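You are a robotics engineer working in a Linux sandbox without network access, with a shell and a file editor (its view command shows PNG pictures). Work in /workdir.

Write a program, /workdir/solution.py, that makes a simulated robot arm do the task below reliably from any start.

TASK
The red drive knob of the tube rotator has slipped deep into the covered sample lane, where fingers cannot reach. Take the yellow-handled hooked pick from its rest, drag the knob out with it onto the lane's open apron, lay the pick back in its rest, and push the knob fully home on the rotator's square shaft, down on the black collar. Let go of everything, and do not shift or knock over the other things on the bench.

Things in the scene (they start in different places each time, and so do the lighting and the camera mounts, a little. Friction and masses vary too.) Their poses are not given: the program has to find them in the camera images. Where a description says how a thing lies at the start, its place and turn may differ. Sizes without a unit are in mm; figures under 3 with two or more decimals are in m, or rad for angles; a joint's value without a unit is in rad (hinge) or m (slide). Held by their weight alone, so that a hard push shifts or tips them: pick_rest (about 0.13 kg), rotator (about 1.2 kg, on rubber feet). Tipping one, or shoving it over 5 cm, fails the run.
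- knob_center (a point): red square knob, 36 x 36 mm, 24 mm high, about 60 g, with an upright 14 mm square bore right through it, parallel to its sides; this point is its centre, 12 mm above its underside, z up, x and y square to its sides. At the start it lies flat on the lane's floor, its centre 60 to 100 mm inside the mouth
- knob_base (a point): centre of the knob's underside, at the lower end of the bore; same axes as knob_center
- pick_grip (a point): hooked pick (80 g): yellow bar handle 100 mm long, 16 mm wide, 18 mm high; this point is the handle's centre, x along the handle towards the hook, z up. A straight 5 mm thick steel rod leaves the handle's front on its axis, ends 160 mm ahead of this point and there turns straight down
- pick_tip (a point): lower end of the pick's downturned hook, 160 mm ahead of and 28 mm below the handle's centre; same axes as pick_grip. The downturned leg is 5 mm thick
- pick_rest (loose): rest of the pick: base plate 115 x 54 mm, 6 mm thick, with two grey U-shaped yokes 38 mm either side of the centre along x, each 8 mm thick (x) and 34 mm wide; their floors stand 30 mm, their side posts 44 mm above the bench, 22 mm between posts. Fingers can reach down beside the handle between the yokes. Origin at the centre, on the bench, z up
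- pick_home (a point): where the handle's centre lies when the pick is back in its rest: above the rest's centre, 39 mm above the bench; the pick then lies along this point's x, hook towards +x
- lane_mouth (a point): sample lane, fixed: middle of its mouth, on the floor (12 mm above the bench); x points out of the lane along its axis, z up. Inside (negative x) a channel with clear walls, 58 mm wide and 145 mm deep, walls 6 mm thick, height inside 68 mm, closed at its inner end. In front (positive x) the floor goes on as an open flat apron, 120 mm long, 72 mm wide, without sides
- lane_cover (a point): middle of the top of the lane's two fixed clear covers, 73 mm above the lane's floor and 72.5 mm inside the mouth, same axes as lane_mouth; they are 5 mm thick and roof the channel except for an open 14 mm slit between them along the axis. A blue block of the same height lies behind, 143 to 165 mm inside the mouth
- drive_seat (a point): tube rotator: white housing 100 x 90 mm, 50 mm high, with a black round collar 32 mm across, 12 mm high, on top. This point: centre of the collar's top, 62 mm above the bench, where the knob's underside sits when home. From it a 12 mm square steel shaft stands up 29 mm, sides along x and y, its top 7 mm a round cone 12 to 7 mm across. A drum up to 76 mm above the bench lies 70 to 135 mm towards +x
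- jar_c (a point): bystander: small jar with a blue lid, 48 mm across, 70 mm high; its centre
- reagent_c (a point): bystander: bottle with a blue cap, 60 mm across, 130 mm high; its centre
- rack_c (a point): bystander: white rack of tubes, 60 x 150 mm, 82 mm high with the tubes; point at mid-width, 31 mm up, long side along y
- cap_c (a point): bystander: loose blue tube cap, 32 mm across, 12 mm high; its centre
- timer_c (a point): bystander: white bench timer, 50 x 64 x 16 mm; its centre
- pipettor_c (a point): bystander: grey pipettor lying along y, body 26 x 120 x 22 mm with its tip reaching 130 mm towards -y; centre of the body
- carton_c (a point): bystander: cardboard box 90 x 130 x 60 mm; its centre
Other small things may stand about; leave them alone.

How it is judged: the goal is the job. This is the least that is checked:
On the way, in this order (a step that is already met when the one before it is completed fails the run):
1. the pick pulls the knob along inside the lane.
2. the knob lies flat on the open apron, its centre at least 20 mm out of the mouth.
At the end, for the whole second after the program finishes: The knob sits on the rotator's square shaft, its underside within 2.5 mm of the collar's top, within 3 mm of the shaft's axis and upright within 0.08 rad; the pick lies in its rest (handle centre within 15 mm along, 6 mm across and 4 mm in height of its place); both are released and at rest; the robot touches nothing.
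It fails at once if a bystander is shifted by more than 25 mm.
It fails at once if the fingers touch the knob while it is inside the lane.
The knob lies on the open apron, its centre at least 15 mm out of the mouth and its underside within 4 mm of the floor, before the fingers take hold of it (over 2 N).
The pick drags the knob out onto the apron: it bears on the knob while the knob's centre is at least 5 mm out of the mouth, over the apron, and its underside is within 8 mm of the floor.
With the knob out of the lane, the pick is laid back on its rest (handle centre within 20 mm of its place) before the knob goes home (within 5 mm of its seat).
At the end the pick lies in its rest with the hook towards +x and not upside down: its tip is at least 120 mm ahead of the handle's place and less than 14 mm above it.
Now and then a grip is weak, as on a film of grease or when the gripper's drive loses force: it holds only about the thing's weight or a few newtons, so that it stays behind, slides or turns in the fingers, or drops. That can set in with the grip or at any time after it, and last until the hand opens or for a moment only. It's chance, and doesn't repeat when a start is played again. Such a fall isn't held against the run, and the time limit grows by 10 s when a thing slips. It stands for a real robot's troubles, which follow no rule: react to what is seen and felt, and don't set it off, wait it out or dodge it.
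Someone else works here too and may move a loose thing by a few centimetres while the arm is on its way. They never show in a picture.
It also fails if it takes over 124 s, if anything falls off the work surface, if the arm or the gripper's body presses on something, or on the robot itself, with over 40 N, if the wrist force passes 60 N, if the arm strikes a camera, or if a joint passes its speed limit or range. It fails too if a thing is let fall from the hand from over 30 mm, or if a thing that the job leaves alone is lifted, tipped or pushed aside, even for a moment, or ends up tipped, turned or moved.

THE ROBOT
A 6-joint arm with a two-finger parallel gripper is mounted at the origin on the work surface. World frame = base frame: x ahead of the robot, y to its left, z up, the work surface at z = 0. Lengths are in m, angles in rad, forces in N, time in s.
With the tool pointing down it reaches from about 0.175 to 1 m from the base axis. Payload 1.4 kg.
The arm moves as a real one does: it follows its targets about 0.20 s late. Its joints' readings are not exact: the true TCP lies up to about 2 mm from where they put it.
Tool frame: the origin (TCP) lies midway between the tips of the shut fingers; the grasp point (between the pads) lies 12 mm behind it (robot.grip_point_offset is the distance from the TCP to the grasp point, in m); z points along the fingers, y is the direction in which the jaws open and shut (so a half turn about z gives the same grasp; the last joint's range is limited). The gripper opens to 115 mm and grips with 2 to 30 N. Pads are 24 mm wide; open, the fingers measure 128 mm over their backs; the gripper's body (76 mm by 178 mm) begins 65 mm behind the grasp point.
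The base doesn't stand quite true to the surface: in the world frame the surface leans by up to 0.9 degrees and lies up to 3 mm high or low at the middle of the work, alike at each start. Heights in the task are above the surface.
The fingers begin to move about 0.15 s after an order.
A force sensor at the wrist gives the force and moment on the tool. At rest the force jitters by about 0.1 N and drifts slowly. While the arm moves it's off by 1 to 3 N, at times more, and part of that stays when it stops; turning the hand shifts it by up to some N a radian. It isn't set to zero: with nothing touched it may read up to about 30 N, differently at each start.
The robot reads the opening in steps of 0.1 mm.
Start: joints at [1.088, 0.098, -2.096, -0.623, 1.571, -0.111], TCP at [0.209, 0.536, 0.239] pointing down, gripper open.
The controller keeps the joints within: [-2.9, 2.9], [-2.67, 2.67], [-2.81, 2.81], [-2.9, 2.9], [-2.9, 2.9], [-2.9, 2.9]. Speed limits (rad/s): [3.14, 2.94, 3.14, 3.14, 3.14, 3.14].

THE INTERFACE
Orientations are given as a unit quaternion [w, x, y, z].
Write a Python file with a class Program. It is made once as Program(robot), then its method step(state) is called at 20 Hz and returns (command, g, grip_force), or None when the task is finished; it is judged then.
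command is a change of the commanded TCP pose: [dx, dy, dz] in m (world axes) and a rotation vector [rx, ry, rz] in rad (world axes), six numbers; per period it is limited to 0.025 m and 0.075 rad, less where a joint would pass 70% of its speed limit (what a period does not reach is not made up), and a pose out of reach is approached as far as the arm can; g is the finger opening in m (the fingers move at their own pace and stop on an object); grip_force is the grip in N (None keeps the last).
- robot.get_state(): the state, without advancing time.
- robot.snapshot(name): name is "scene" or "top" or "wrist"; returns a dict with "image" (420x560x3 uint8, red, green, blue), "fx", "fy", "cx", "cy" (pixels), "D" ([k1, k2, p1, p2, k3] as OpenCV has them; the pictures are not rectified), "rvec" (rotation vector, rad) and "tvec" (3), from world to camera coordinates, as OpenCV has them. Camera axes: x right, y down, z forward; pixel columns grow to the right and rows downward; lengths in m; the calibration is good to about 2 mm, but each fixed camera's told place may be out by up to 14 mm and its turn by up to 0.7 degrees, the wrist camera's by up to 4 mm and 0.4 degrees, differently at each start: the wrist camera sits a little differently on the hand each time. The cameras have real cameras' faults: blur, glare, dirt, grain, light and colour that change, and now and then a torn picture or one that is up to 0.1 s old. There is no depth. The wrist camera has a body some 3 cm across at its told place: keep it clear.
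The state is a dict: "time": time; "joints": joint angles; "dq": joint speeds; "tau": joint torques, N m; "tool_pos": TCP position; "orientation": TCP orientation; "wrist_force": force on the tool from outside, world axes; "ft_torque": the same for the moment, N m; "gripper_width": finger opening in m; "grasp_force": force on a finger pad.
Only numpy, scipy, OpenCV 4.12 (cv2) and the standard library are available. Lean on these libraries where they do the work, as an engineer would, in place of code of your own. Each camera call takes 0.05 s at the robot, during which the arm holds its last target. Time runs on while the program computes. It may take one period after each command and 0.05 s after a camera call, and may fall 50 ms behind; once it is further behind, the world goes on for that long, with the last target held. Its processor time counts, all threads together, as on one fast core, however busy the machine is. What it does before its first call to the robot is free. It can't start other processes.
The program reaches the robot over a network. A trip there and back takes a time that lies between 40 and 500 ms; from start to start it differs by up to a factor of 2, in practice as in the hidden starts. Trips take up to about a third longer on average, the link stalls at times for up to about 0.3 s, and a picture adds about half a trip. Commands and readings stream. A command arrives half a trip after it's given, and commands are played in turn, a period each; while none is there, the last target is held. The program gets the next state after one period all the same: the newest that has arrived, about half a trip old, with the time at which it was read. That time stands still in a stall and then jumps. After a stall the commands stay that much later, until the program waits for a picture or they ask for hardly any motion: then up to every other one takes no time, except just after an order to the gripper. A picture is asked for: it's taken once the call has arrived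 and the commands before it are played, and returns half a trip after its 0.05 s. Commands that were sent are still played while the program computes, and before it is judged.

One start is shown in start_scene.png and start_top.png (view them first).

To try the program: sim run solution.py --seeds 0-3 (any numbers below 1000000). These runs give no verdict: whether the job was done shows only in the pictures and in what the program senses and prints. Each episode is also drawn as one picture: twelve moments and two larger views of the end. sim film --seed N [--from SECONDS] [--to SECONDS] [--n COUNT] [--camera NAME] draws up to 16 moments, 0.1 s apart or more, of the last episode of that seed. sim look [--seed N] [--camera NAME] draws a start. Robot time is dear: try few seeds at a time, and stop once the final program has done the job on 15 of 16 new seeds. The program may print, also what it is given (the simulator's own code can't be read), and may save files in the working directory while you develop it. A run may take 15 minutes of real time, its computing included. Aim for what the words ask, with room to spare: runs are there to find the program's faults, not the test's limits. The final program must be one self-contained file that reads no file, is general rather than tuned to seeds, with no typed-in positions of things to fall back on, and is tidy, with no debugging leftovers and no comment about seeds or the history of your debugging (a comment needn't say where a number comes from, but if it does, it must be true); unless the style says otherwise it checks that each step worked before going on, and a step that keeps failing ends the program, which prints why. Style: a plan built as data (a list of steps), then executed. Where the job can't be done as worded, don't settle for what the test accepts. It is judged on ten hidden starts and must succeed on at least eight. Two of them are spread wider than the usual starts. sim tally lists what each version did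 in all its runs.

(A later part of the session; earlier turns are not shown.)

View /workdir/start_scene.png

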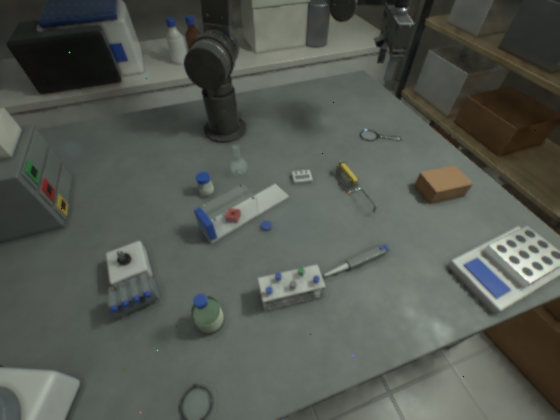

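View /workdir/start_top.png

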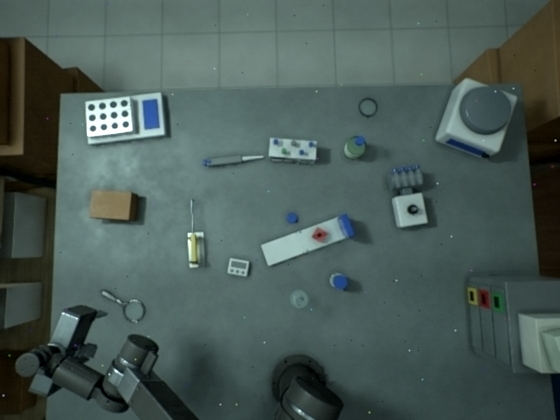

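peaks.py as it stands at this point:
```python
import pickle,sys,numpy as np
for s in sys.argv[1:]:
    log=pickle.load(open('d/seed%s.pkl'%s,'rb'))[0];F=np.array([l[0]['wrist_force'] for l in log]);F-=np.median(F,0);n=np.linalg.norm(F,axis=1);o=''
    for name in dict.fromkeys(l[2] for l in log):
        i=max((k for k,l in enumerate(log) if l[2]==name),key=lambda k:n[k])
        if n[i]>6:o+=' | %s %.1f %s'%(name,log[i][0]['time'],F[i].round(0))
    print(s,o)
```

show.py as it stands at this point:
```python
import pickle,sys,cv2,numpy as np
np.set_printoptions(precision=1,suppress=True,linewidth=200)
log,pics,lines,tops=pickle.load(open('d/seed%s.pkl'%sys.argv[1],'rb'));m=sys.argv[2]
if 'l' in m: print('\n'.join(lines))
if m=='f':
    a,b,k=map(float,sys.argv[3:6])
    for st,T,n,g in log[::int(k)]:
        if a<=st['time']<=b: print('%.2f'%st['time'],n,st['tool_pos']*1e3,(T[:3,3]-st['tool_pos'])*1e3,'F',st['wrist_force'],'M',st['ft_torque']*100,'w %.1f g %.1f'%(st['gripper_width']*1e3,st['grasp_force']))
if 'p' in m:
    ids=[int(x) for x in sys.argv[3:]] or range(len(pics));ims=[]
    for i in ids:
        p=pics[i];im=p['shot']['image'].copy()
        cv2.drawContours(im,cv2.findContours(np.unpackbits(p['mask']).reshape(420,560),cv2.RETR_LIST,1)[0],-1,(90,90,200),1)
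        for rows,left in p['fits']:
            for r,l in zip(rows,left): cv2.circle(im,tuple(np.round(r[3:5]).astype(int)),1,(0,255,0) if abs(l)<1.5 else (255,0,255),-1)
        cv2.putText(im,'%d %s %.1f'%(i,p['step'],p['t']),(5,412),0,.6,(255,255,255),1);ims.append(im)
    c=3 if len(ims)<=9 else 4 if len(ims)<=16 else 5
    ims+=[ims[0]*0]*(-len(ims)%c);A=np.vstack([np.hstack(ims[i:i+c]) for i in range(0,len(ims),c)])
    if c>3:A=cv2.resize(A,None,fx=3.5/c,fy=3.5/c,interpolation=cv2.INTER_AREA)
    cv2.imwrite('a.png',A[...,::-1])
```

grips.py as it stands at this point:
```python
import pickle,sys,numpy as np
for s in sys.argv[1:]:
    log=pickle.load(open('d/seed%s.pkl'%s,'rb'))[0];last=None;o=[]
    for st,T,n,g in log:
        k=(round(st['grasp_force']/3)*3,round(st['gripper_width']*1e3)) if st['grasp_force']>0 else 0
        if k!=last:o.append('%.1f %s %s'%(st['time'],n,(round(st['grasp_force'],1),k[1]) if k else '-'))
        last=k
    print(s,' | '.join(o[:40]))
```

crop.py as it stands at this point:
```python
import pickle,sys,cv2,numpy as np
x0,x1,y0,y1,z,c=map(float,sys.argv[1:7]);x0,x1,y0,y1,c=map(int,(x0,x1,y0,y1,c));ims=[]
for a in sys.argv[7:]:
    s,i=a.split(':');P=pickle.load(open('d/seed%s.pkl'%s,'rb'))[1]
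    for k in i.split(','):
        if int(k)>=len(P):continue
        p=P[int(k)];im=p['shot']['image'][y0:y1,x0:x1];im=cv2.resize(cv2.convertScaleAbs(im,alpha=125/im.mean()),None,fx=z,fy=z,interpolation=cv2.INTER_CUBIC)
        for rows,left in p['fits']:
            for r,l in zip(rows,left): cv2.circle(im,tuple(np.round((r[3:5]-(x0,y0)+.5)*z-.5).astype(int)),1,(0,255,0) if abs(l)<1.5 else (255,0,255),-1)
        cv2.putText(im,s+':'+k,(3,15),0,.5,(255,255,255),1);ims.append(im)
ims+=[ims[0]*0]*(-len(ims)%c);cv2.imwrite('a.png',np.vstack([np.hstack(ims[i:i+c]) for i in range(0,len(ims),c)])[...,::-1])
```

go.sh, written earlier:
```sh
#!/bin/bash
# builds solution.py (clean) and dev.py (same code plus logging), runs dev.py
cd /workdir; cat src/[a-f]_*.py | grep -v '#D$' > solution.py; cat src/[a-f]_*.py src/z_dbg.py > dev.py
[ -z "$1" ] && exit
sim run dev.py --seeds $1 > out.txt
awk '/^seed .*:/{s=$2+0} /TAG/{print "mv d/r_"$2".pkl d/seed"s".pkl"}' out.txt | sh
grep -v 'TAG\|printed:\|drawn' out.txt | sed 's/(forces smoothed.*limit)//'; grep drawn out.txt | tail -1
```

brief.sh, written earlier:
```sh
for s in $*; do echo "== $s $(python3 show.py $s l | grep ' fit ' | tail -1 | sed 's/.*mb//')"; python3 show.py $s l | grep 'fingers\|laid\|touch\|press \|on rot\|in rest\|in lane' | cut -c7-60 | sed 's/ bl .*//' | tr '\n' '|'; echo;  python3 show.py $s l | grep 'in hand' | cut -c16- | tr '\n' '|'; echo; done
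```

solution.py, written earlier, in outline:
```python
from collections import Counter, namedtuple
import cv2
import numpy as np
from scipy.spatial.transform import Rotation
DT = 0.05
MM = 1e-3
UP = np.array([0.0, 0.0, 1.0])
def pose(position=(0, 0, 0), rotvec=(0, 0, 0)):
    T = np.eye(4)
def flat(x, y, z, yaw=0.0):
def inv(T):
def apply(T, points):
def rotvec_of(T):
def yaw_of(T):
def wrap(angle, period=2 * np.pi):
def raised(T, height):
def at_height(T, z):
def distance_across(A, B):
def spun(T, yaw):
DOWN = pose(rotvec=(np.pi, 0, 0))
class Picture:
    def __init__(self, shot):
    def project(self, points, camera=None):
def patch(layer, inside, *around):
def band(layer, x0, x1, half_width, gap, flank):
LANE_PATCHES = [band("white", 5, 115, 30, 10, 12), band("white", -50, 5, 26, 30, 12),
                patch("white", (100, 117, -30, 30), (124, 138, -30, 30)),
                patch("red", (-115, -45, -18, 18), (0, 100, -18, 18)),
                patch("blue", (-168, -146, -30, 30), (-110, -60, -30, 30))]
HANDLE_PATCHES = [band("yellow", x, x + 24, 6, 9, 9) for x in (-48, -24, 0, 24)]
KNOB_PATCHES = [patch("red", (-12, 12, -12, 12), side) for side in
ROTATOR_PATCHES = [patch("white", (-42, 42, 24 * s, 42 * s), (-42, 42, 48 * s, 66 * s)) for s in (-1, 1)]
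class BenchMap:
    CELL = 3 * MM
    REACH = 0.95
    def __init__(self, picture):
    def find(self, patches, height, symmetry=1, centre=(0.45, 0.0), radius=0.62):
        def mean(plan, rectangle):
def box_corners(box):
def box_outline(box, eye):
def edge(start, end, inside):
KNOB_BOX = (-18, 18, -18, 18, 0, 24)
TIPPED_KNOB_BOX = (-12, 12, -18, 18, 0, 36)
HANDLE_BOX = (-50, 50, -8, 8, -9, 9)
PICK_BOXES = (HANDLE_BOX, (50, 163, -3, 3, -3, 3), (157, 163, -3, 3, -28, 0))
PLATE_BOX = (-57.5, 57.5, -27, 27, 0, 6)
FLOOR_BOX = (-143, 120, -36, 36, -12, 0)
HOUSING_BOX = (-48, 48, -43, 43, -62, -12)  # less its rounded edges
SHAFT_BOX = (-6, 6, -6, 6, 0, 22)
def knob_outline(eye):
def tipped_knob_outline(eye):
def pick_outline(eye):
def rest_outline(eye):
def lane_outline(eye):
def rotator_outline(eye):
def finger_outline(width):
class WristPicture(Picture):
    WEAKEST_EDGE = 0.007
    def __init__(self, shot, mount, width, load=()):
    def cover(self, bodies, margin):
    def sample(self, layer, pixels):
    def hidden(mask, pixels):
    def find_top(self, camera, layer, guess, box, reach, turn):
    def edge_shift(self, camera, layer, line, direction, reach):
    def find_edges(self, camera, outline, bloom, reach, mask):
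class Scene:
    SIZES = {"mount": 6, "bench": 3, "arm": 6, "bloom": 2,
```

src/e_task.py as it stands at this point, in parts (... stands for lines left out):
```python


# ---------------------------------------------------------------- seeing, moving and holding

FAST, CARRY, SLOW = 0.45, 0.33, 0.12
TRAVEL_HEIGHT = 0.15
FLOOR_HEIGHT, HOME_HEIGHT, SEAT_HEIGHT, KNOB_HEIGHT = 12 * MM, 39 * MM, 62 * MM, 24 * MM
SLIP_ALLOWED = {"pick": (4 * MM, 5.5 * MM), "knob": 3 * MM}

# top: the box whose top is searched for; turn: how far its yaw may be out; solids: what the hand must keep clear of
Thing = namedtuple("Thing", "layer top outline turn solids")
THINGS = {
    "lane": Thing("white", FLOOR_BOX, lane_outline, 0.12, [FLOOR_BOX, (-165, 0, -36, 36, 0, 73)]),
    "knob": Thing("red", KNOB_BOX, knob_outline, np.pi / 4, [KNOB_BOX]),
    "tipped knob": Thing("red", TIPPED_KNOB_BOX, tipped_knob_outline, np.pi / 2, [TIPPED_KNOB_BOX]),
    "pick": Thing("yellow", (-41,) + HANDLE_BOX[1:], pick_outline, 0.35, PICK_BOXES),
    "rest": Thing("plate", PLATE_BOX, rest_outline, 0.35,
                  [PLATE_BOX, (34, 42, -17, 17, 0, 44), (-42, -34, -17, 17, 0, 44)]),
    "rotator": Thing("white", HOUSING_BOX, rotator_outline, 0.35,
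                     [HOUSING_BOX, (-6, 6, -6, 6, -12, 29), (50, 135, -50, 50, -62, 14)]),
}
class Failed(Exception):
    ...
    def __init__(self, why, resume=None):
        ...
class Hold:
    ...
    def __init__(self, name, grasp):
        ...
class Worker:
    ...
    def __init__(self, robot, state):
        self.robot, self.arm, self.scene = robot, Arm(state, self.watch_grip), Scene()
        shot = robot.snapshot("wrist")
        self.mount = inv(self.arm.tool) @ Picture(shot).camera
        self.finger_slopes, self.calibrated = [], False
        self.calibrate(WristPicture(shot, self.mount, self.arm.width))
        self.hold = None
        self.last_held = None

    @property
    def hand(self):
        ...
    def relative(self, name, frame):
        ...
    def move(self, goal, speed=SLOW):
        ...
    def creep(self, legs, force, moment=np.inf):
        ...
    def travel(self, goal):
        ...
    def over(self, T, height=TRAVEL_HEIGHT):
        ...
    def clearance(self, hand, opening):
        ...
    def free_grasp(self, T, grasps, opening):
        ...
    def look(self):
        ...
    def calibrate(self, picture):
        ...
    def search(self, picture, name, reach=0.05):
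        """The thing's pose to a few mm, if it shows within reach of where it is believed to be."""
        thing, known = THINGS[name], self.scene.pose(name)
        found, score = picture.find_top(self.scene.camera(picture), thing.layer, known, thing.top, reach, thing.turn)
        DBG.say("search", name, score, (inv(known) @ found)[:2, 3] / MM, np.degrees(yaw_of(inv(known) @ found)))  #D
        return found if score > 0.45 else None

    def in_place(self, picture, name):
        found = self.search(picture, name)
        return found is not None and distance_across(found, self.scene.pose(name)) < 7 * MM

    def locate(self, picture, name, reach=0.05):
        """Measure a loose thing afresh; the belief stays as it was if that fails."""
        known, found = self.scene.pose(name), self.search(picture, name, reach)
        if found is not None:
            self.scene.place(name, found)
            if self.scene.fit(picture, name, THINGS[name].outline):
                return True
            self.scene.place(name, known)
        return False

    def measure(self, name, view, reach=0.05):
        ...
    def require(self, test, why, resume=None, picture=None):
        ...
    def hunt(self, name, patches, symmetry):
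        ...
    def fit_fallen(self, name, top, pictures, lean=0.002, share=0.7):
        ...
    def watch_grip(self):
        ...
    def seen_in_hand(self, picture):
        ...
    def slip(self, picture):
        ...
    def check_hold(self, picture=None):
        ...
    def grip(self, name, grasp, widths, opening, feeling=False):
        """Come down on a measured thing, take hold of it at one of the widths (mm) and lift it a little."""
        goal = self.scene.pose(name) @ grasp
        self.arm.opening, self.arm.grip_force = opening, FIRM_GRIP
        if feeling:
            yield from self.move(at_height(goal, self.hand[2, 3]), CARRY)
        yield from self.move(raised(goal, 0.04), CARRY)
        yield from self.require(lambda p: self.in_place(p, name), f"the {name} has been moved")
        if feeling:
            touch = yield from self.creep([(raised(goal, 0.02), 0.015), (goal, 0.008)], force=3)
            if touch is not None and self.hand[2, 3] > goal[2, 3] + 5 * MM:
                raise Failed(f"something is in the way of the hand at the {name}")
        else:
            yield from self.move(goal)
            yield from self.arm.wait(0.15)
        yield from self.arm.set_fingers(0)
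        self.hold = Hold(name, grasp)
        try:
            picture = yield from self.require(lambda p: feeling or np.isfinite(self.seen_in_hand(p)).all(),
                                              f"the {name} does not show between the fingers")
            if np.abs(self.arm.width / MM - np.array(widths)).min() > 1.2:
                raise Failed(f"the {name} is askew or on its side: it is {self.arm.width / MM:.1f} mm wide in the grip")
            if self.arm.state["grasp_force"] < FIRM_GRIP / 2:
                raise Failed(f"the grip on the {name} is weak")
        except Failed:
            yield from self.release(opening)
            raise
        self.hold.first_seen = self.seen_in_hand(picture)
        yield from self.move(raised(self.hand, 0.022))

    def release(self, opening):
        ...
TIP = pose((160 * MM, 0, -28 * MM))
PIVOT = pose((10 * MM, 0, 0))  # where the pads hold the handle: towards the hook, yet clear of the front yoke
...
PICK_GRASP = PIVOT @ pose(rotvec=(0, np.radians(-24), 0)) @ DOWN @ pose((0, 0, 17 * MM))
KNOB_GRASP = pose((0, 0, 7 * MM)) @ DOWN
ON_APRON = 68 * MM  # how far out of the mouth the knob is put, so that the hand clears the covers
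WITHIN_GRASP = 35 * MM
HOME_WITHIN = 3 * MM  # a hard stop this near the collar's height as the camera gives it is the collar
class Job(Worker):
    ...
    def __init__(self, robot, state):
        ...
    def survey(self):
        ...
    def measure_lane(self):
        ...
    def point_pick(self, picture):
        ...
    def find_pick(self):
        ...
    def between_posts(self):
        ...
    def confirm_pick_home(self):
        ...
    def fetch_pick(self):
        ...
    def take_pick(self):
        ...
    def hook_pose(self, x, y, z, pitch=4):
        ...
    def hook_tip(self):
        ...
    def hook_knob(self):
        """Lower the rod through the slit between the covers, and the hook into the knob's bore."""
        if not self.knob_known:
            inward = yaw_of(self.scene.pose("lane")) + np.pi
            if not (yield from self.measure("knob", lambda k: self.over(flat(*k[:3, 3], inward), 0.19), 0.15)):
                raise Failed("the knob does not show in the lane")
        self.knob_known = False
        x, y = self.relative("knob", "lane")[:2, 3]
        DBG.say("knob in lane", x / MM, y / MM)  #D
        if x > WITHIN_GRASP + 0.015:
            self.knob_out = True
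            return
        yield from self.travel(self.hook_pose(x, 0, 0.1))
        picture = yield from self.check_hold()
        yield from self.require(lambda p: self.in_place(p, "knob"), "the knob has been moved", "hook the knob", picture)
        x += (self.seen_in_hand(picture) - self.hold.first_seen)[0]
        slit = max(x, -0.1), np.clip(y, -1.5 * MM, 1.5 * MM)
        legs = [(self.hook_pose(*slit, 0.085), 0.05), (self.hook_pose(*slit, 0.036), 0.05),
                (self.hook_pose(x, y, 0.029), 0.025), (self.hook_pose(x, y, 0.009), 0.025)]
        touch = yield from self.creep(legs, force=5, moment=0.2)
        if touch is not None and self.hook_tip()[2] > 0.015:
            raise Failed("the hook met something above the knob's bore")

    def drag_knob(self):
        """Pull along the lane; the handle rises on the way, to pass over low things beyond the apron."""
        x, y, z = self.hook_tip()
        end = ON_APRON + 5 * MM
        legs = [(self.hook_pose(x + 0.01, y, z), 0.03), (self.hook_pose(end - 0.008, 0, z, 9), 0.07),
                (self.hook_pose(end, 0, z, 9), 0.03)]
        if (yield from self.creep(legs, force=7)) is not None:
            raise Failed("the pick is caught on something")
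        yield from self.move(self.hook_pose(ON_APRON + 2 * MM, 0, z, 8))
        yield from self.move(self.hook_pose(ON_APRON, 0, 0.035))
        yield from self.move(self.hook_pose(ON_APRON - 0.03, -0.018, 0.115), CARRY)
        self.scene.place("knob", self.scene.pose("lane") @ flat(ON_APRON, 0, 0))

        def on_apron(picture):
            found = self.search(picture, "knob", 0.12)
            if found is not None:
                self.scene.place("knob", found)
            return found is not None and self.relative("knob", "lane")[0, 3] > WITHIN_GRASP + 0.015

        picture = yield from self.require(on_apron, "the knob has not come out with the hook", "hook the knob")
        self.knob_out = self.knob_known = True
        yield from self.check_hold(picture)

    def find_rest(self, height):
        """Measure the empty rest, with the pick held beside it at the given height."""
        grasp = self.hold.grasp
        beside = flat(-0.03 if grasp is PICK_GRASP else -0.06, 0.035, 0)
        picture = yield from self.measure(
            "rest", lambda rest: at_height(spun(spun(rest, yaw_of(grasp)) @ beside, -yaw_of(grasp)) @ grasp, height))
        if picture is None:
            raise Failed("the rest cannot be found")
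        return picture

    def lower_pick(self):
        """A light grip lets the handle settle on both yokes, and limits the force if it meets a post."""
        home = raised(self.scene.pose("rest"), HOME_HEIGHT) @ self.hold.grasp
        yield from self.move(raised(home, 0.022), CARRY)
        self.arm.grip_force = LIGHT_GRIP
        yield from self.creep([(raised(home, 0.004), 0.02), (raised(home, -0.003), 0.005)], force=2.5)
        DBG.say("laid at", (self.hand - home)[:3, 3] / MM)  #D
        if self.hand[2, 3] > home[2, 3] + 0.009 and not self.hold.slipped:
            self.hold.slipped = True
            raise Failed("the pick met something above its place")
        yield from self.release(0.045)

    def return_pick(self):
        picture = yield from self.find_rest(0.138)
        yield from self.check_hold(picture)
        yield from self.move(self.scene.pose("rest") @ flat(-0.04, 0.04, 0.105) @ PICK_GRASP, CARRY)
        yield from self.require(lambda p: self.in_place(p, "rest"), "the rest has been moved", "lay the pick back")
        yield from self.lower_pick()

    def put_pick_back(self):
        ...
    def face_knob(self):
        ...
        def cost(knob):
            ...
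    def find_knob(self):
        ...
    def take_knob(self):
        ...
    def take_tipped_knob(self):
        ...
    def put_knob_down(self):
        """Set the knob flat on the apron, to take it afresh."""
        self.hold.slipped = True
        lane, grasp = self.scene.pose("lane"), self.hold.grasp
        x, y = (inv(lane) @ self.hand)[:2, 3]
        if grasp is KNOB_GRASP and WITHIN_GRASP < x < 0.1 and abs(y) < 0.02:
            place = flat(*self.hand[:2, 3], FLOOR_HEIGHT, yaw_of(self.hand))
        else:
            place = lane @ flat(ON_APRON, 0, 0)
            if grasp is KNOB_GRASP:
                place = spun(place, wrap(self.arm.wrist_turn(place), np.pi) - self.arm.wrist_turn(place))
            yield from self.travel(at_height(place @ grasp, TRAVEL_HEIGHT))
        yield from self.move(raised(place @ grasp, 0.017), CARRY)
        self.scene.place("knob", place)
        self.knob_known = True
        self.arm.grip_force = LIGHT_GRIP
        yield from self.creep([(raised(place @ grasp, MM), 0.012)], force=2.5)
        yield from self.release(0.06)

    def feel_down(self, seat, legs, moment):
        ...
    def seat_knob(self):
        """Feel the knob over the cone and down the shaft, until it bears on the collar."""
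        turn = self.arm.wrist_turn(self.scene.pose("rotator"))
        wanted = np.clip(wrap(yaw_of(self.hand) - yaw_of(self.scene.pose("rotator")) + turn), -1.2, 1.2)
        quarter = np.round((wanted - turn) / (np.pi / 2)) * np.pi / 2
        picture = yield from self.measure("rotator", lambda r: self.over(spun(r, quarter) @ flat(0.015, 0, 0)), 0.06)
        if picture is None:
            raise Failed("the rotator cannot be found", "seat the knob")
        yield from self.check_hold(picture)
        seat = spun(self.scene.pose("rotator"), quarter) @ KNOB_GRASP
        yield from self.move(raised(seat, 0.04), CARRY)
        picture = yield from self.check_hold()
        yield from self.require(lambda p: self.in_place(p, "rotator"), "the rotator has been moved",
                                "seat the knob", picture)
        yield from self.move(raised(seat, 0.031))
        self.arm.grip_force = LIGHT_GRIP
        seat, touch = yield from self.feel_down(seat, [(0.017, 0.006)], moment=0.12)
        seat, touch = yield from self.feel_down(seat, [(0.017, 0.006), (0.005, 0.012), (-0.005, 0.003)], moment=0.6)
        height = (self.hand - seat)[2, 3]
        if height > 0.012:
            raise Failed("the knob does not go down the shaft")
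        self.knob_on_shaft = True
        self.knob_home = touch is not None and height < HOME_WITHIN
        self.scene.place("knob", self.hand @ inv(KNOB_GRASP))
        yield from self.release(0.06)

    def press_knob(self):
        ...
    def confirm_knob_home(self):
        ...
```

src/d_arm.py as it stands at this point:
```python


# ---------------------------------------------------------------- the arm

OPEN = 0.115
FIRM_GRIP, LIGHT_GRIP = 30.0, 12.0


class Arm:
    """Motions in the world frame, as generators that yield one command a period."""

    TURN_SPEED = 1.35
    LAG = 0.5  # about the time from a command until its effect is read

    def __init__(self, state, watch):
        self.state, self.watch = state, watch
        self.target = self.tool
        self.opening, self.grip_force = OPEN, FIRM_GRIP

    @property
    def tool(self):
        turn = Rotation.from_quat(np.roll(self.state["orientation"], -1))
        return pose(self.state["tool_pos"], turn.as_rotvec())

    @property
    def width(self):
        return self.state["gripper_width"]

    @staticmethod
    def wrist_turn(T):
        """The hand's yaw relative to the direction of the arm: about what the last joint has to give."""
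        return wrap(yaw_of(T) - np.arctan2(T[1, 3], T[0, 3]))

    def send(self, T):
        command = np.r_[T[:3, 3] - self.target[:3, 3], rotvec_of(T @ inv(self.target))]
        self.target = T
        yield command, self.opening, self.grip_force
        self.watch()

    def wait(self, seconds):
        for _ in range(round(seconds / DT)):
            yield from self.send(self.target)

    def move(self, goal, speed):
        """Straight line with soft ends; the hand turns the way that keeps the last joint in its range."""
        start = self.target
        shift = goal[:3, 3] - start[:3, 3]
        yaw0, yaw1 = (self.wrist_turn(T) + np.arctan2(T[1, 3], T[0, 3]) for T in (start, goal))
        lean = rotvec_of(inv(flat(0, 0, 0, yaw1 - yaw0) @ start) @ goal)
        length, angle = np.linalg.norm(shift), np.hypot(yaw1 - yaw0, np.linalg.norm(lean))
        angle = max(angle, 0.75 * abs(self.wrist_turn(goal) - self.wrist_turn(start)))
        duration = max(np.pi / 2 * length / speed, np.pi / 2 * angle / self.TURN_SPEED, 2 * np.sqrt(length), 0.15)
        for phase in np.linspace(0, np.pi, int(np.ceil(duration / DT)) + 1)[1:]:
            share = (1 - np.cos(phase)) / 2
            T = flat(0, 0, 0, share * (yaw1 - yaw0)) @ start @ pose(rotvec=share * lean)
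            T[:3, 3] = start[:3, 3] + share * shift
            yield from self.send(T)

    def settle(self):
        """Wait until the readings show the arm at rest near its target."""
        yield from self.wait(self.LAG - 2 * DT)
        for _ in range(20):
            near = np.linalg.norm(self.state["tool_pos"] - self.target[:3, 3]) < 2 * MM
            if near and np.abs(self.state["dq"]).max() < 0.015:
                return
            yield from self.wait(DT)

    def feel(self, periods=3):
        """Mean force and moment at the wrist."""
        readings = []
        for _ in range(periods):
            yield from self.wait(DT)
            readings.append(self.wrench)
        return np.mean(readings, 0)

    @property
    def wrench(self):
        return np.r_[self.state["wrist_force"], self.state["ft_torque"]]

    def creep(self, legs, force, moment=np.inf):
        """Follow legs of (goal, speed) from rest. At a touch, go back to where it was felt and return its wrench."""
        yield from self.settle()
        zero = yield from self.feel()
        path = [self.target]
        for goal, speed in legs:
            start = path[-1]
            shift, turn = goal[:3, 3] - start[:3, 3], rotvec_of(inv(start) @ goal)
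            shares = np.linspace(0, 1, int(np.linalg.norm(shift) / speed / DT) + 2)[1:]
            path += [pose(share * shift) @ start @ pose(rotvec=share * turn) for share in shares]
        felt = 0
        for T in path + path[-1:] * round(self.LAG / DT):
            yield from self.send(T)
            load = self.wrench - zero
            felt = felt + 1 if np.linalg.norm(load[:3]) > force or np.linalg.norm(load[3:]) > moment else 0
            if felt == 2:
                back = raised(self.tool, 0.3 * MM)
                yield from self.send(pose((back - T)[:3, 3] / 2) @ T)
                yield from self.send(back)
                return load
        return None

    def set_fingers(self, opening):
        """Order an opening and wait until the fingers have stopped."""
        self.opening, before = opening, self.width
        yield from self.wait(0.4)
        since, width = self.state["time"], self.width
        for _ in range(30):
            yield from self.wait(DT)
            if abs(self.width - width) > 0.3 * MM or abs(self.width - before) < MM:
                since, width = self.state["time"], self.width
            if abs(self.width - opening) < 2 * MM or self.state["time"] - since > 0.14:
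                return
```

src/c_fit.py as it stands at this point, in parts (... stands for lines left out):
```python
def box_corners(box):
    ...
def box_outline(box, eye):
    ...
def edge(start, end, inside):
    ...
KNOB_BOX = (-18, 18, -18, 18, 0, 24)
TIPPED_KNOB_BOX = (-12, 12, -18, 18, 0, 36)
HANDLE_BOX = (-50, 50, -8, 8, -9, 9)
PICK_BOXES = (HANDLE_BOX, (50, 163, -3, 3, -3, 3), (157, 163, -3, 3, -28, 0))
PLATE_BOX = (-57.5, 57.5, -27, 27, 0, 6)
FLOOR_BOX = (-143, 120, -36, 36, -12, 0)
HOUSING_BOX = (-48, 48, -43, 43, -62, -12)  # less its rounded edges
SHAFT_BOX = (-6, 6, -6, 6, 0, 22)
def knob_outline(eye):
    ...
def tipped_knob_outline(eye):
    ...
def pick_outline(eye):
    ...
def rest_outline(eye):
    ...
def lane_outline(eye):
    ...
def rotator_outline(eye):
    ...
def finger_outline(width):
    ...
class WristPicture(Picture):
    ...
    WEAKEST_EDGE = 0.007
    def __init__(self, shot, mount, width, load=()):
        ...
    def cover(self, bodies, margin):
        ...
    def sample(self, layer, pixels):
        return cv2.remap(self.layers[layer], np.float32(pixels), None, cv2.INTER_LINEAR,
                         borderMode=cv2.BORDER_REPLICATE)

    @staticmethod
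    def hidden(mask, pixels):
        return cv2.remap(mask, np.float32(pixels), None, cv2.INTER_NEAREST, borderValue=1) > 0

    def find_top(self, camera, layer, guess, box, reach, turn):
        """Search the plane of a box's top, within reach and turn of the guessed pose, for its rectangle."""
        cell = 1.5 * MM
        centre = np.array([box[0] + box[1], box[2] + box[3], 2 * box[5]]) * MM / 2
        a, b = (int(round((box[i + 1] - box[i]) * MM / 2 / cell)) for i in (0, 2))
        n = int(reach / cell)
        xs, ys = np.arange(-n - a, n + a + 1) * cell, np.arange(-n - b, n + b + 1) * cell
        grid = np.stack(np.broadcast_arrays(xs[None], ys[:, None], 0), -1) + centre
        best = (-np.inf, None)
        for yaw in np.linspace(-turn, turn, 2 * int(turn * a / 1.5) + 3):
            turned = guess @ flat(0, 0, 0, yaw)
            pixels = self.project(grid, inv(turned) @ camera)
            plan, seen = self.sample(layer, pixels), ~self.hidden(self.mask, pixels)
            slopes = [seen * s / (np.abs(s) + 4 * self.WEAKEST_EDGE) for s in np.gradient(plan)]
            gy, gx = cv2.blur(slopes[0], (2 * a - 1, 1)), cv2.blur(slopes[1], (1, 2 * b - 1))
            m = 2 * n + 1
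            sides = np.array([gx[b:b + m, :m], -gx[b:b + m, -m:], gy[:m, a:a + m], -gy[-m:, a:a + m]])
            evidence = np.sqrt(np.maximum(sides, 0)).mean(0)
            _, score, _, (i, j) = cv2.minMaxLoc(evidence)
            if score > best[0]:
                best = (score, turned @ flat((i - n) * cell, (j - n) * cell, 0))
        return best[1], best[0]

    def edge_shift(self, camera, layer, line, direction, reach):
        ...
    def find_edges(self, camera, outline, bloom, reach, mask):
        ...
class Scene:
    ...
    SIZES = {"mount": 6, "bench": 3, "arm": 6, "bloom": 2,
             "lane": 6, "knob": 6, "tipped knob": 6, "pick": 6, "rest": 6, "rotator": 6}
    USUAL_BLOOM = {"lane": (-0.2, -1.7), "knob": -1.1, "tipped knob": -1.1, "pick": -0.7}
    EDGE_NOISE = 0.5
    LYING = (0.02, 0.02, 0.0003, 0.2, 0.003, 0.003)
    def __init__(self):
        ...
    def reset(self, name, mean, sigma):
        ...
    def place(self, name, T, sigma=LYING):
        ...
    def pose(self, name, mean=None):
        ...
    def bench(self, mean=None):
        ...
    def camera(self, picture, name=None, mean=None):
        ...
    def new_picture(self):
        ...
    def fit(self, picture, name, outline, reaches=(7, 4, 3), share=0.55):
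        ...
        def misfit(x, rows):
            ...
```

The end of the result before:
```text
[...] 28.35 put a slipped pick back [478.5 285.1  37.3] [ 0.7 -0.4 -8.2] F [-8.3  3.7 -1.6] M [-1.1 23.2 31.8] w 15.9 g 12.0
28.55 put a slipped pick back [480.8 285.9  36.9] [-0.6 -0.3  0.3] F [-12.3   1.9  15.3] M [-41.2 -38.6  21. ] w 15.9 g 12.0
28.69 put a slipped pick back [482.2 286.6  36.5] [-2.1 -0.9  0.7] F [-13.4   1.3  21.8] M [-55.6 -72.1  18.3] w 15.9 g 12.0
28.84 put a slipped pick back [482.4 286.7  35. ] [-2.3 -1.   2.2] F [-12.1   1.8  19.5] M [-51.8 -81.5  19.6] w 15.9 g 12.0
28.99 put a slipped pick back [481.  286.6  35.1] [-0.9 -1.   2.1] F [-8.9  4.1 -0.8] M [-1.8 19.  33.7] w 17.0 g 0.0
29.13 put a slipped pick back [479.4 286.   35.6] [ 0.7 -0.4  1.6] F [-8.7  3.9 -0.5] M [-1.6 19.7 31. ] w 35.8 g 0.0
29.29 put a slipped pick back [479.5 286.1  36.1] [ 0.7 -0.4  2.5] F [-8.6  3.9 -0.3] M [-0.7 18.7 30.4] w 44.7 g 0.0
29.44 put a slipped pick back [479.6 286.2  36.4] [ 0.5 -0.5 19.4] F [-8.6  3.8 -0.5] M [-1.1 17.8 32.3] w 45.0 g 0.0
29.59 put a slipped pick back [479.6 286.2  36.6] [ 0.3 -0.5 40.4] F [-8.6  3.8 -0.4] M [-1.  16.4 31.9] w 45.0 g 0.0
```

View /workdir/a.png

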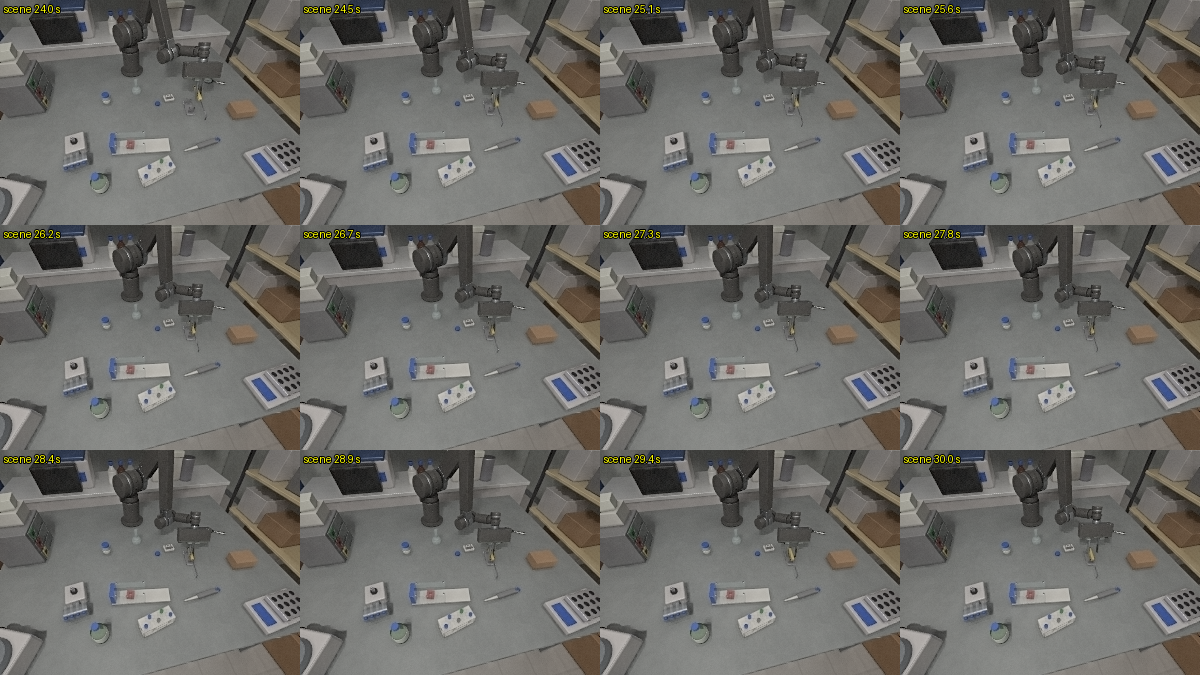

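```bash
cd /workdir; python3 - <<'E'
s=open('src/e_task.py').read()
s=s.replace('"knob": 3 * MM}','"knob": 4 * MM}').replace("raised(seat, 0.031)","raised(seat, 0.033)")
s=s.replace("        yield from self.creep([(raised(home, 0.004), 0.02),","        speed = 0.01 if self.hold.slipped else 0.018\n        yield from self.creep([(raised(home, 0.005), speed),")
open('src/e_task.py','w').write(s)
s=open('src/d_arm.py').read()
s=s.replace("angle = max(angle, 0.75 * abs","angle = max(angle, 1.3 * np.linalg.norm(lean), 0.8 * abs");open('src/d_arm.py','w').write(s)
E
echo "[('hook the knob',0.6,0.17,12),('seat the knob',1.6,4,8),('seat the knob',1.5,4,8),('seat the knob',1.55,4,8)]" > faults.txt
./go.sh 26-29; sh brief.sh $(seq 26 29); python3 peaks.py $(seq 26 29)
```

```text
seed 26: ran (122.32 s, 1.34 s of it while the program computed)
  peaks : {'wrist_N': 12.23, 'joint_speed': 0.47}
    FAULT ('seat the knob', 1.6, 4, 8) 50.7917
    53.0 s, seat the knob: the grip on the knob is weak
    53.7 s, put a slipped knob down: the knob has slid out of the fingers
    60.2 s, find the knob: the knob is too far in for the fingers
    Done: the knob is home on the shaft and the pick lies in its rest.
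seed 27: ran (92.78 s, 1.32 s of it while the program computed)
  peaks : {'wrist_N': 15.51, 'joint_speed': 0.4}; upsets: ['rotator was moved 32 mm at 75.3 s']
    FAULT ('hook the knob', 0.6, 0.17, 12) 16.9083
    18.1 s, hook the knob: the grip on the pick is weak
    Done: the knob is home on the shaft and the pick lies in its rest.
seed 28: ran (129.97 s, 1.57 s of it while the program computed)
  peaks : {'wrist_N': 22.3, 'joint_speed': 0.55}
    20.3 s, hook the knob: the grip on the pick is weak
    FAULT ('seat the knob', 1.55, 4, 8) 74.9083
    77.0 s, seat the knob: the grip on the knob is weak
    77.7 s, put a slipped knob down: the knob has slid out of the fingers
    83.8 s, find the knob: the fallen knob does not lie flat
    Done: the knob is home on the shaft and the pick lies in its rest.
seed 29: ran (42.34 s, 1.33 s of it while the program computed)
  peaks : {'wrist_N': 5.69, 'joint_speed': 0.57}
    12.7 s, take the pick: the pick has been moved
    17.1 s, take the pick: the pick has been moved
    29.0 s, hook the knob: the knob has been moved
    33.0 s, hook the knob: the knob has been moved
    37.0 s, hook the knob: the knob has been moved
    40.9 s, hook the knob: the knob has been moved
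    Giving up: 'hook the knob' has failed 4 times.
4 run
seed 29 drawn, picture: /workdir/pics/film_49_29.png
== 26  [-0.5, -0.8, -0.2, 1.2, 0.3, -0.5, 1.7, 3.1, -7.0]
   fit fingers 10/10 0.03 | knob in lane -68.09 0.09| laid at [0.1, 0.3, -0.3]| pick in rest [-0.6, 0.1] -0.28| knob in lane 65.72 -2.65 0.02| FAILED the knob has slid out of the fingers| knob in lane 11.72 -10.1 0.22| FAILED the knob is too far in for the fingers| pick in rest [-0.7, 0.1] 0.1| knob in lane 12.48 -10.67| laid at [0.1, 0.2, -0.1]| pick in rest [1.0, 1.5] -0.01| knob in lane 66.75 -1.5 0.02| seat touch none 17.0| seat touch [-1.1, 0.3, 4.9, 1.0, 2.1, 0.1] -0.06| knob on rotator [0.6, -1.0, 0.0]|
[-0.8, -4.0] [-1.3, -3.2]|[-0.8, -4.0] [-1.5, -3.3]|[-0.8, -4.0] [-1.3, -3.1]|[-0.8, -4.0] [-1.4, -3.1]|[0.4] [0.5]|[-0.6, -4.5] [-1.0, -3.9]|[-0.6, -4.5] [-1.0, -3.8]|[-0.6, -4.5] [-1.0, -3.9]|[-0.6, -4.5] [-1.1, -3.6]|[0.1] [0.4]|[0.1] [-0.4]|[0.1] [-0.4]|
== 27  [-3.0, 1.9, -1.4, -1.5, -4.4, -0.7, 1.0, 2.4, -2.5]
   fit fingers 10/10 0.09 | knob in lane -63.25 1.94| laid at [0.0, 0.0, -3.0]| pick in rest [-0.6, 1.1] -0.12| knob in lane -62.98 2.65| laid at [0.0, 0.1, 1.9]| pick in rest [-0.2, 1.8] -0.08| knob in lane 68.46 0.0 0.02| seat touch none 17.0| seat touch [-0.8, 0.6, 4.7, 1.3, 1.6, -0.2] -1.45| knob on rotator [-0.3, -0.7, -0.0]|
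[-0.6, 0.2] [-0.7, -1.0]|[-0.6, 0.2] [-0.9, -0.1]|[-2.3, -6.4] [-2.4, -7.2]|[-2.3, -6.4] [-3.0, -5.1]|[-2.3, -6.4] [-2.9, -5.0]|[-2.3, -6.4] [-2.6, -6.4]|[-1.0] [-1.5]|[-1.0] [-1.8]|[-1.0] [-2.4]|
== 28  [0.4, 3.9, -1.2, -4.4, -0.5, -1.3, 1.0, -2.7, -8.8]
   fit fingers 10/10 0.1 | knob in lane -97.98 -0.89| laid at [0.1, 1.2, 1.8]| pick in rest [0.4, 1.2] 0.26| knob in lane -97.24 -0.58| laid at [0.0, 0.0, -3.0]| pick in rest [-0.7, -0.4] 0.02| knob in lane 67.63 -0.24 0.0| FAILED the knob has slid out of the fingers| knob in lane 65.11 -0.62 0.02| seat touch [-1.4, 0.7, 0.3, 0.6, 2.1, 0.1] 20.93| seat touch none 17.0| seat touch [-4.2, 2.3, 6.0, 3.9, 8.9, 0.0] -1.58| knob on rotator [0.3, -0.9, 0.0]|
[-2.9, -3.8] [-3.0, -3.9]|[-2.9, -3.8] [-3.1, -1.6]|[-2.9, -3.8] [-3.1, -1.6]|[-2.4, -1.8] [-2.4, -2.4]|[-2.4, -1.8] [-2.5, -0.5]|[-2.4, -1.8] [-2.4, -0.6]|[-2.4, -1.8] [-2.4, -2.4]|[-1.4] [-1.1]|[-1.3] [-1.1]|[-1.3] [-1.3]|[-1.3] [-1.3]|
== 29  [-1.3, -0.9, 1.2, -0.3, -1.2, 0.0, 1.0, -2.1, -4.1]
   fit fingers 10/10 0.06 | pick in rest [0.1, -0.0] 0.2| pick in rest [0.2, -0.1] -0.14| knob in lane -95.84 -2.92| knob in lane -96.04 -3.4| knob in lane -96.0 -3.44| knob in lane -95.98 -3.61|
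[-1.9, -2.2] [-1.9, -3.3]|[-1.9, -2.2] [-2.2, -3.4]|[-1.9, -2.2] [-2.3, -3.8]|[-1.9, -2.2] [-2.2, -3.6]|[-1.9, -2.2] [-2.2, -3.9]|
26  | take the pick 67.7 [-1. -1.  6.] | lay the pick back 91.6 [-2. -1. 13.] | take the knob 50.3 [-3. -0.  7.] | seat the knob 118.0 [-4.  3. 11.]
27  | take the pick 36.8 [-0. -1.  6.] | lay the pick back 61.9 [-2. -2. 13.] | take the knob 72.6 [-2.  1.  6.] | seat the knob 88.4 [-6.  4. 15.]
28  | take the pick 39.8 [-2. -1.  6.] | put a slipped pick back 32.8 [-3. -2. 14.] | take the knob 108.6 [-2.  0.  6.] | seat the knob 125.7 [-11.   6.  19.]
29  | take the pick 23.9 [-1. -1.  6.]
```

```bash
cd /workdir; mkdir -p old6; cp d/seed2[2-9].pkl old6/; python3 show.py 29 l | grep search; python3 grips.py 28; cat > sc.py <<'E'
import pickle,glob,collections,sys
D=collections.defaultdict(list)
for f in sys.argv[1:]:
    st=None;c=0
    for l in pickle.load(open(f,'rb'))[2]:
        w=l.split()
        if w[1]=='STEP':st=' '.join(w[2:]);c=0
        if w[1]=='search' and w[2]!='tipped':D[st,w[2]].append((float(w[3]),round(sum(x*x for x in eval(w[4]+w[5]))**.5)))
for k,v in D.items():print(k,sorted(v)[:7],sorted(x[1] for x in v)[-6:])
E
python3 sc.py old[3-6]/*.pkl; python3 crop.py 120 420 0 400 1.2 5 29:2,3,13,14,15
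```

View /workdir/a.png

```text
  4.90 search lane 0.86 [1.4, -1.6] -3.44
  7.55 search knob 0.91 [-14.7, -3.2] 6.43
 10.16 search pick 0.92 [1.2, 6.1] 2.51
 11.62 search pick 0.65 [24.0, -1.0] -2.51
 12.33 search pick 0.66 [19.5, 0.9] 2.51
 14.53 search pick 0.92 [1.5, 0.0] 0.0
 15.96 search pick 0.67 [25.5, -1.1] -2.51
 16.73 search pick 0.66 [22.4, -2.0] -5.01
 18.90 search pick 0.92 [1.5, 0.0] 0.0
 20.27 search pick 0.68 [25.5, -0.4] 2.51
 21.10 search pick 0.65 [0.0, -1.5] -0.0
 27.80 search knob 0.56 [5.9, 4.7] 38.57
 28.58 search knob 0.55 [6.1, 6.8] 38.57
 30.43 search knob 0.9 [0.0, 0.0] 0.0
 31.82 search knob 0.59 [6.1, 4.6] 25.71
 32.62 search knob 0.57 [5.5, 6.0] 25.71
 34.42 search knob 0.9 [0.0, 0.0] -0.0
 35.82 search knob 0.6 [6.4, 4.0] 32.14
 36.53 search knob 0.58 [6.4, 4.0] 32.14
 38.42 search knob 0.9 [0.0, 0.0] 0.0
 39.76 search knob 0.59 [5.6, 5.3] 32.14
 40.52 search knob 0.58 [5.6, 5.3] 32.14
28 0.0 survey the bench - | 14.2 take the pick (30.0, 16) | 19.7 hook the knob (12.7, 16) | 26.0 put a slipped pick back (18.0, 16) | 26.3 put a slipped pick back (13.2, 16) | 33.0 put a slipped pick back - | 38.6 take the pick (0.6, 16) | 38.6 take the pick (30.0, 16) | 61.1 lay the pick back (12.0, 16) | 61.3 lay the pick back (10.3, 16) | 65.2 lay the pick back - | 73.2 take the knob (30.0, 36) | 76.8 seat the knob (2.0, 36) | 77.0 put a slipped knob down - | 93.1 take a tipped knob (30.0, 36) | 99.1 put a slipped knob down (12.0, 36) | 102.0 put a slipped knob down - | 108.1 take the knob (30.0, 36) | 115.5 seat the knob (12.0, 36) | 125.9 seat the knob -
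('measure the lane', 'lane') [(0.75, 6), (0.76, 6), (0.79, 9), (0.79, 21), (0.8, 8), (0.8, 11), (0.8, 13)] [15, 16, 17, 18, 20, 21]
('measure the lane', 'knob') [(0.81, 17), (0.82, 18), (0.85, 12), (0.88, 7), (0.88, 9), (0.88, 15), (0.88, 18)] [17, 18, 18, 18, 18, 20]
('find the pick', 'pick') [(0.28, 36), (0.29, 44), (0.5, 61), (0.8, 3), (0.82, 14), (0.83, 2), (0.83, 3)] [17, 17, 21, 36, 44, 61]
('take the pick', 'pick') [(0.61, 0), (0.61, 0), (0.61, 0), (0.61, 2), (0.61, 3), (0.62, 0), (0.62, 0)] [3, 20, 22, 24, 26, 26]
('hook the knob', 'knob') [(0.49, 2), (0.51, 3), (0.51, 3), (0.52, 6), (0.53, 2), (0.53, 3), (0.54, 3)] [8, 8, 8, 9, 11, 12]
('drag the knob out', 'knob') [(0.81, 2), (0.83, 0), (0.84, 2), (0.85, 2), (0.86, 2), (0.86, 3), (0.86, 8)] [2, 2, 3, 3, 5, 8]
('lay the pick back', 'rest') [(0.39, 32), (0.39, 32), (0.69, 2), (0.69, 3), (0.72, 0), (0.72, 0), (0.72, 0)] [5, 30, 32, 32, 32, 32]
('check the pick', 'pick') [(0.83, 0), (0.87, 0), (0.87, 2), (0.87, 2), (0.89, 2), (0.89, 2), (0.9, 0)] [2, 2, 3, 3, 3, 3]
('find the knob', 'knob') [(0.71, 4), (0.72, 5), (0.72, 7), (0.73, 3), (0.74, 3), (0.87, 5), (0.89, 2)] [4, 5, 5, 5, 7, 8]
('take the knob', 'knob') [(0.85, 0), (0.86, 2), (0.87, 2), (0.87, 2), (0.88, 0), (0.88, 2), (0.88, 2)] [3, 3, 3, 3, 3, 4]
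('seat the knob', 'rotator') [(0.62, 0), (0.64, 0), (0.65, 2), (0.66, 0), (0.66, 2), (0.66, 3), (0.66, 5)] [31, 35, 37, 39, 44, 46]
('check the knob', 'knob') [(0.9, 2), (0.91, 0), (0.91, 0), (0.92, 0), (0.92, 0), (0.92, 2), (0.92, 2)] [2, 2, 2, 2, 2, 4]
('check the knob', 'rotator') [(0.82, 0), (0.84, 0), (0.84, 2), (0.85, 0), (0.86, 2), (0.87, 0), (0.88, 0)] [0, 0, 2, 2, 2, 2]
('find the pick', 'rest') [(0.74, 8), (0.86, 3)] [3, 8]
('fetch a fallen pick', 'pick') [(0.85, 4), (0.86, 3), (0.88, 5), (0.89, 2), (0.89, 3), (0.89, 4)] [2, 3, 3, 4, 4, 5]
('fetch a fallen pick', 'rest') [(0.83, 3), (0.85, 0)] [0, 3]
('put a slipped pick back', 'rest') [(0.39, 32), (0.4, 32), (0.4, 32), (0.4, 32), (0.4, 32), (0.4, 32), (0.4, 32)] [32, 32, 32, 32, 32, 32]
```

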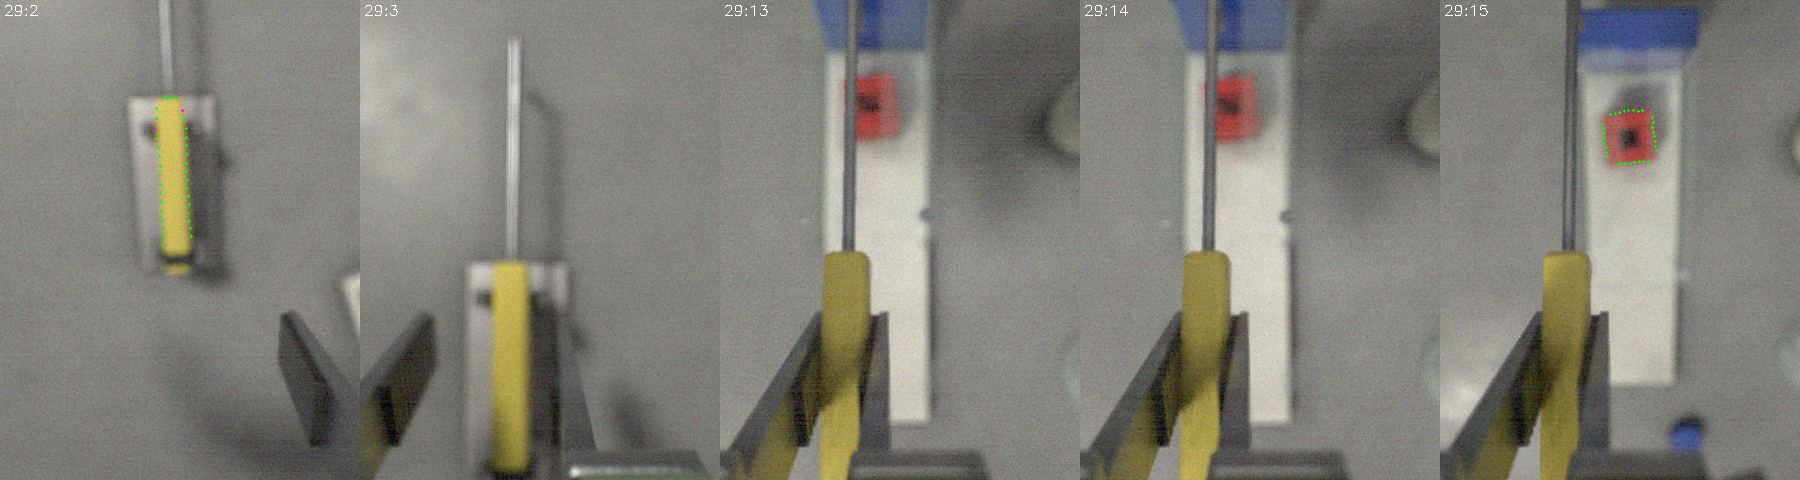

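```bash
cd /workdir; python3 - <<'E'
s=open('src/c_fit.py').read()
a=s.index("            slopes = [seen");b=s.index("            m = 2 * n + 1")
s=s[:a]+'''            gy, gx = (self.along_side(slope, seen, side)
                      for slope, side in zip(np.gradient(plan), ((2 * a - 1, 1), (1, 2 * b - 1))))
'''+s[b:]
s=s.replace("np.array([gx[b:b + m, :m], -gx[b:b + m, -m:], gy[:m, a:a + m], -gy[-m:, a:a + m]])","np.array([gx[0][b:b + m, :m], gx[1][b:b + m, -m:], gy[0][:m, a:a + m], gy[1][-m:, a:a + m]])")
s=s.replace('''    def find_top(''','''    def along_side(self, slope, seen, side):
        """Evidence for a rising and for a falling edge along a side; a hidden side counts as a faint edge."""
        total = cv2.blur(seen * slope / (np.abs(slope) + 4 * self.WEAKEST_EDGE), side)
        hidden = 1 - cv2.blur(np.float32(seen), side)
        return [(sign * total + 0.04 * hidden) / (1 - 0.75 * hidden) for sign in (1, -1)]

    def find_top(''')
open('src/c_fit.py','w').write(s)
s=open('src/e_task.py').read()
a=s.index("    def in_place");b=s.index("    def locate")
s=s[:a]+s[b:]
s=s.replace("score > 0.45","score > 0.55")
s=s.replace('''    def hunt(''','''    def check_unmoved(self, name, resume=None, picture=None):
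        """A last, slanting look at a thing. An alarm that a new measurement has since disproved is not raised again."""
        known = self.scene.pose(name)

        def in_place(picture):
            found = self.search(picture, name)
            return found is not None and distance_across(found, known) < 7 * MM

        if name not in self.doubted or distance_across(self.doubted.pop(name), known) > 3 * MM:
            self.doubted[name] = known
            yield from self.require(in_place, f"the {name} seems to have been moved", resume, picture)
            del self.doubted[name]

    def hunt(''').replace("        self.last_held = None\n","        self.last_held = None\n        self.doubted = {}\n")
s=s.replace('''self.require(lambda p: self.in_place(p, name), f"the {name} has been moved")''','''self.check_unmoved(name)
        self.arm.opening = opening''').replace("self.arm.opening, self.arm.grip_force = opening, FIRM_GRIP","self.arm.opening, self.arm.grip_force = opening + 0.022, FIRM_GRIP")
s=s.replace('''self.require(lambda p: self.in_place(p, "knob"), "the knob has been moved", "hook the knob", picture)''','''self.check_unmoved("knob", "hook the knob", picture)''').replace("self.hook_pose(x, 0, 0.1))","self.hook_pose(x, y - 0.018, 0.1))")
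s=s.replace('''        legs = [(self.hook_pose(*slit, 0.085), 0.05), (self.hook_pose(*slit, 0.036), 0.05),
                (self.hook_pose(x, y, 0.029), 0.025), (self''','''        yield from self.move(self.hook_pose(*slit, 0.092))
        legs = [(self.hook_pose(*slit, 0.036), 0.05), (self.hook_pose(x, y, 0.029), 0.025),
                (self''')
s=s.replace('''self.require(lambda p: self.in_place(p, "rest"), "the rest has been moved", "lay the pick back")''','''self.check_unmoved("rest", "lay the pick back")''').replace("-0.06, 0.035, 0)","-0.06, 0.04, 0)")
a=s.index('''        yield from self.check_hold(picture)
        seat =''');b=s.index("        self.arm.grip_force = LIGHT_GRIP\n        seat, touch")
s=s[:a]+'''        # From here the shaft is the nearest place to put a knob that slips; one that has slid down needs more room.
        self.hold.slipped = True
        room = 0.012 if self.slip(picture) > 1 else 0
        seat = spun(self.scene.pose("rotator"), quarter) @ KNOB_GRASP
        yield from self.move(raised(seat, 0.042 + room), CARRY)
        picture = yield from self.look()
        yield from self.check_unmoved("rotator", "seat the knob", picture)
        if self.slip(picture) < 1:
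            yield from self.move(raised(seat, 0.033))
'''+s[b:]
open('src/e_task.py','w').write(s)
E
./go.sh; cat > v9.py <<'E'
import glob,pickle,collections,solution as S,numpy as np
from solution import *
D=collections.defaultdict(list)
for f in sorted(glob.glob('old[56]/*.pkl')):
    log,pics,lines,_=pickle.load(open(f,'rb'))
    for l in lines:
        w=l.split()
        if w[1]=='PIC':i=int(w[2]);first=True
        if w[1]=='search' and first and pics[i]['step'] not in('measure the lane','find the knob','fetch a fallen pick','take a tipped knob'):
            first=False;d=pics[i];n=w[2];sc=Scene();sc.mean=d['mean'].copy();sc.new_picture()
            P=WristPicture(d['shot'],d['mount'],d['width']);P.mask=np.unpackbits(d['mask']).reshape(420,560);t=THINGS[n]
            T,s=P.find_top(sc.camera(P),t.layer,sc.pose(n),t.top,.05,t.turn);D[d['step'],n].append((round(s,2),round(distance_across(T,sc.pose(n))*1e3)))
for k,v in D.items():print(k,sorted(v)[:5],sorted(x[1] for x in v)[-8:])
E
python3 v9.py
```

```text
('find the pick', 'pick') [(0.8, 3), (0.82, 14), (0.83, 2), (0.83, 3), (0.84, 6)] [9, 11, 12, 14, 15, 15, 16, 17]
('take the pick', 'pick') [(0.73, 0), (0.74, 0), (0.74, 0), (0.74, 1), (0.74, 1)] [1, 1, 1, 1, 1, 2, 2, 2]
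('hook the knob', 'knob') [(0.66, 1), (0.68, 2), (0.68, 3), (0.69, 3), (0.69, 3)] [4, 6, 6, 6, 6, 7, 7, 7]
('put a slipped pick back', 'rest') [(0.61, 33), (0.62, 32), (0.62, 32), (0.62, 32), (0.62, 32)] [32, 32, 32, 32, 33, 33, 33, 33]
('drag the knob out', 'knob') [(0.85, 1), (0.86, 1), (0.87, 0), (0.88, 1), (0.88, 3)] [1, 1, 1, 1, 2, 3, 3, 4]
('lay the pick back', 'rest') [(0.62, 32), (0.62, 32), (0.77, 0), (0.78, 0), (0.78, 0)] [3, 3, 3, 31, 31, 31, 32, 32]
('check the pick', 'pick') [(0.83, 0), (0.87, 0), (0.87, 2), (0.89, 2), (0.9, 0)] [0, 1, 2, 2, 2, 2, 3, 3]
('take the knob', 'knob') [(0.87, 1), (0.87, 1), (0.88, 0), (0.88, 1), (0.88, 1)] [1, 1, 1, 2, 3, 3, 3, 4]
('seat the knob', 'rotator') [(0.75, 1), (0.77, 1), (0.78, 1), (0.79, 1), (0.79, 1)] [12, 13, 14, 24, 25, 37, 39, 44]
('check the knob', 'knob') [(0.9, 2), (0.91, 0), (0.91, 0), (0.92, 0), (0.92, 2)] [0, 0, 0, 0, 1, 1, 2, 2]
```

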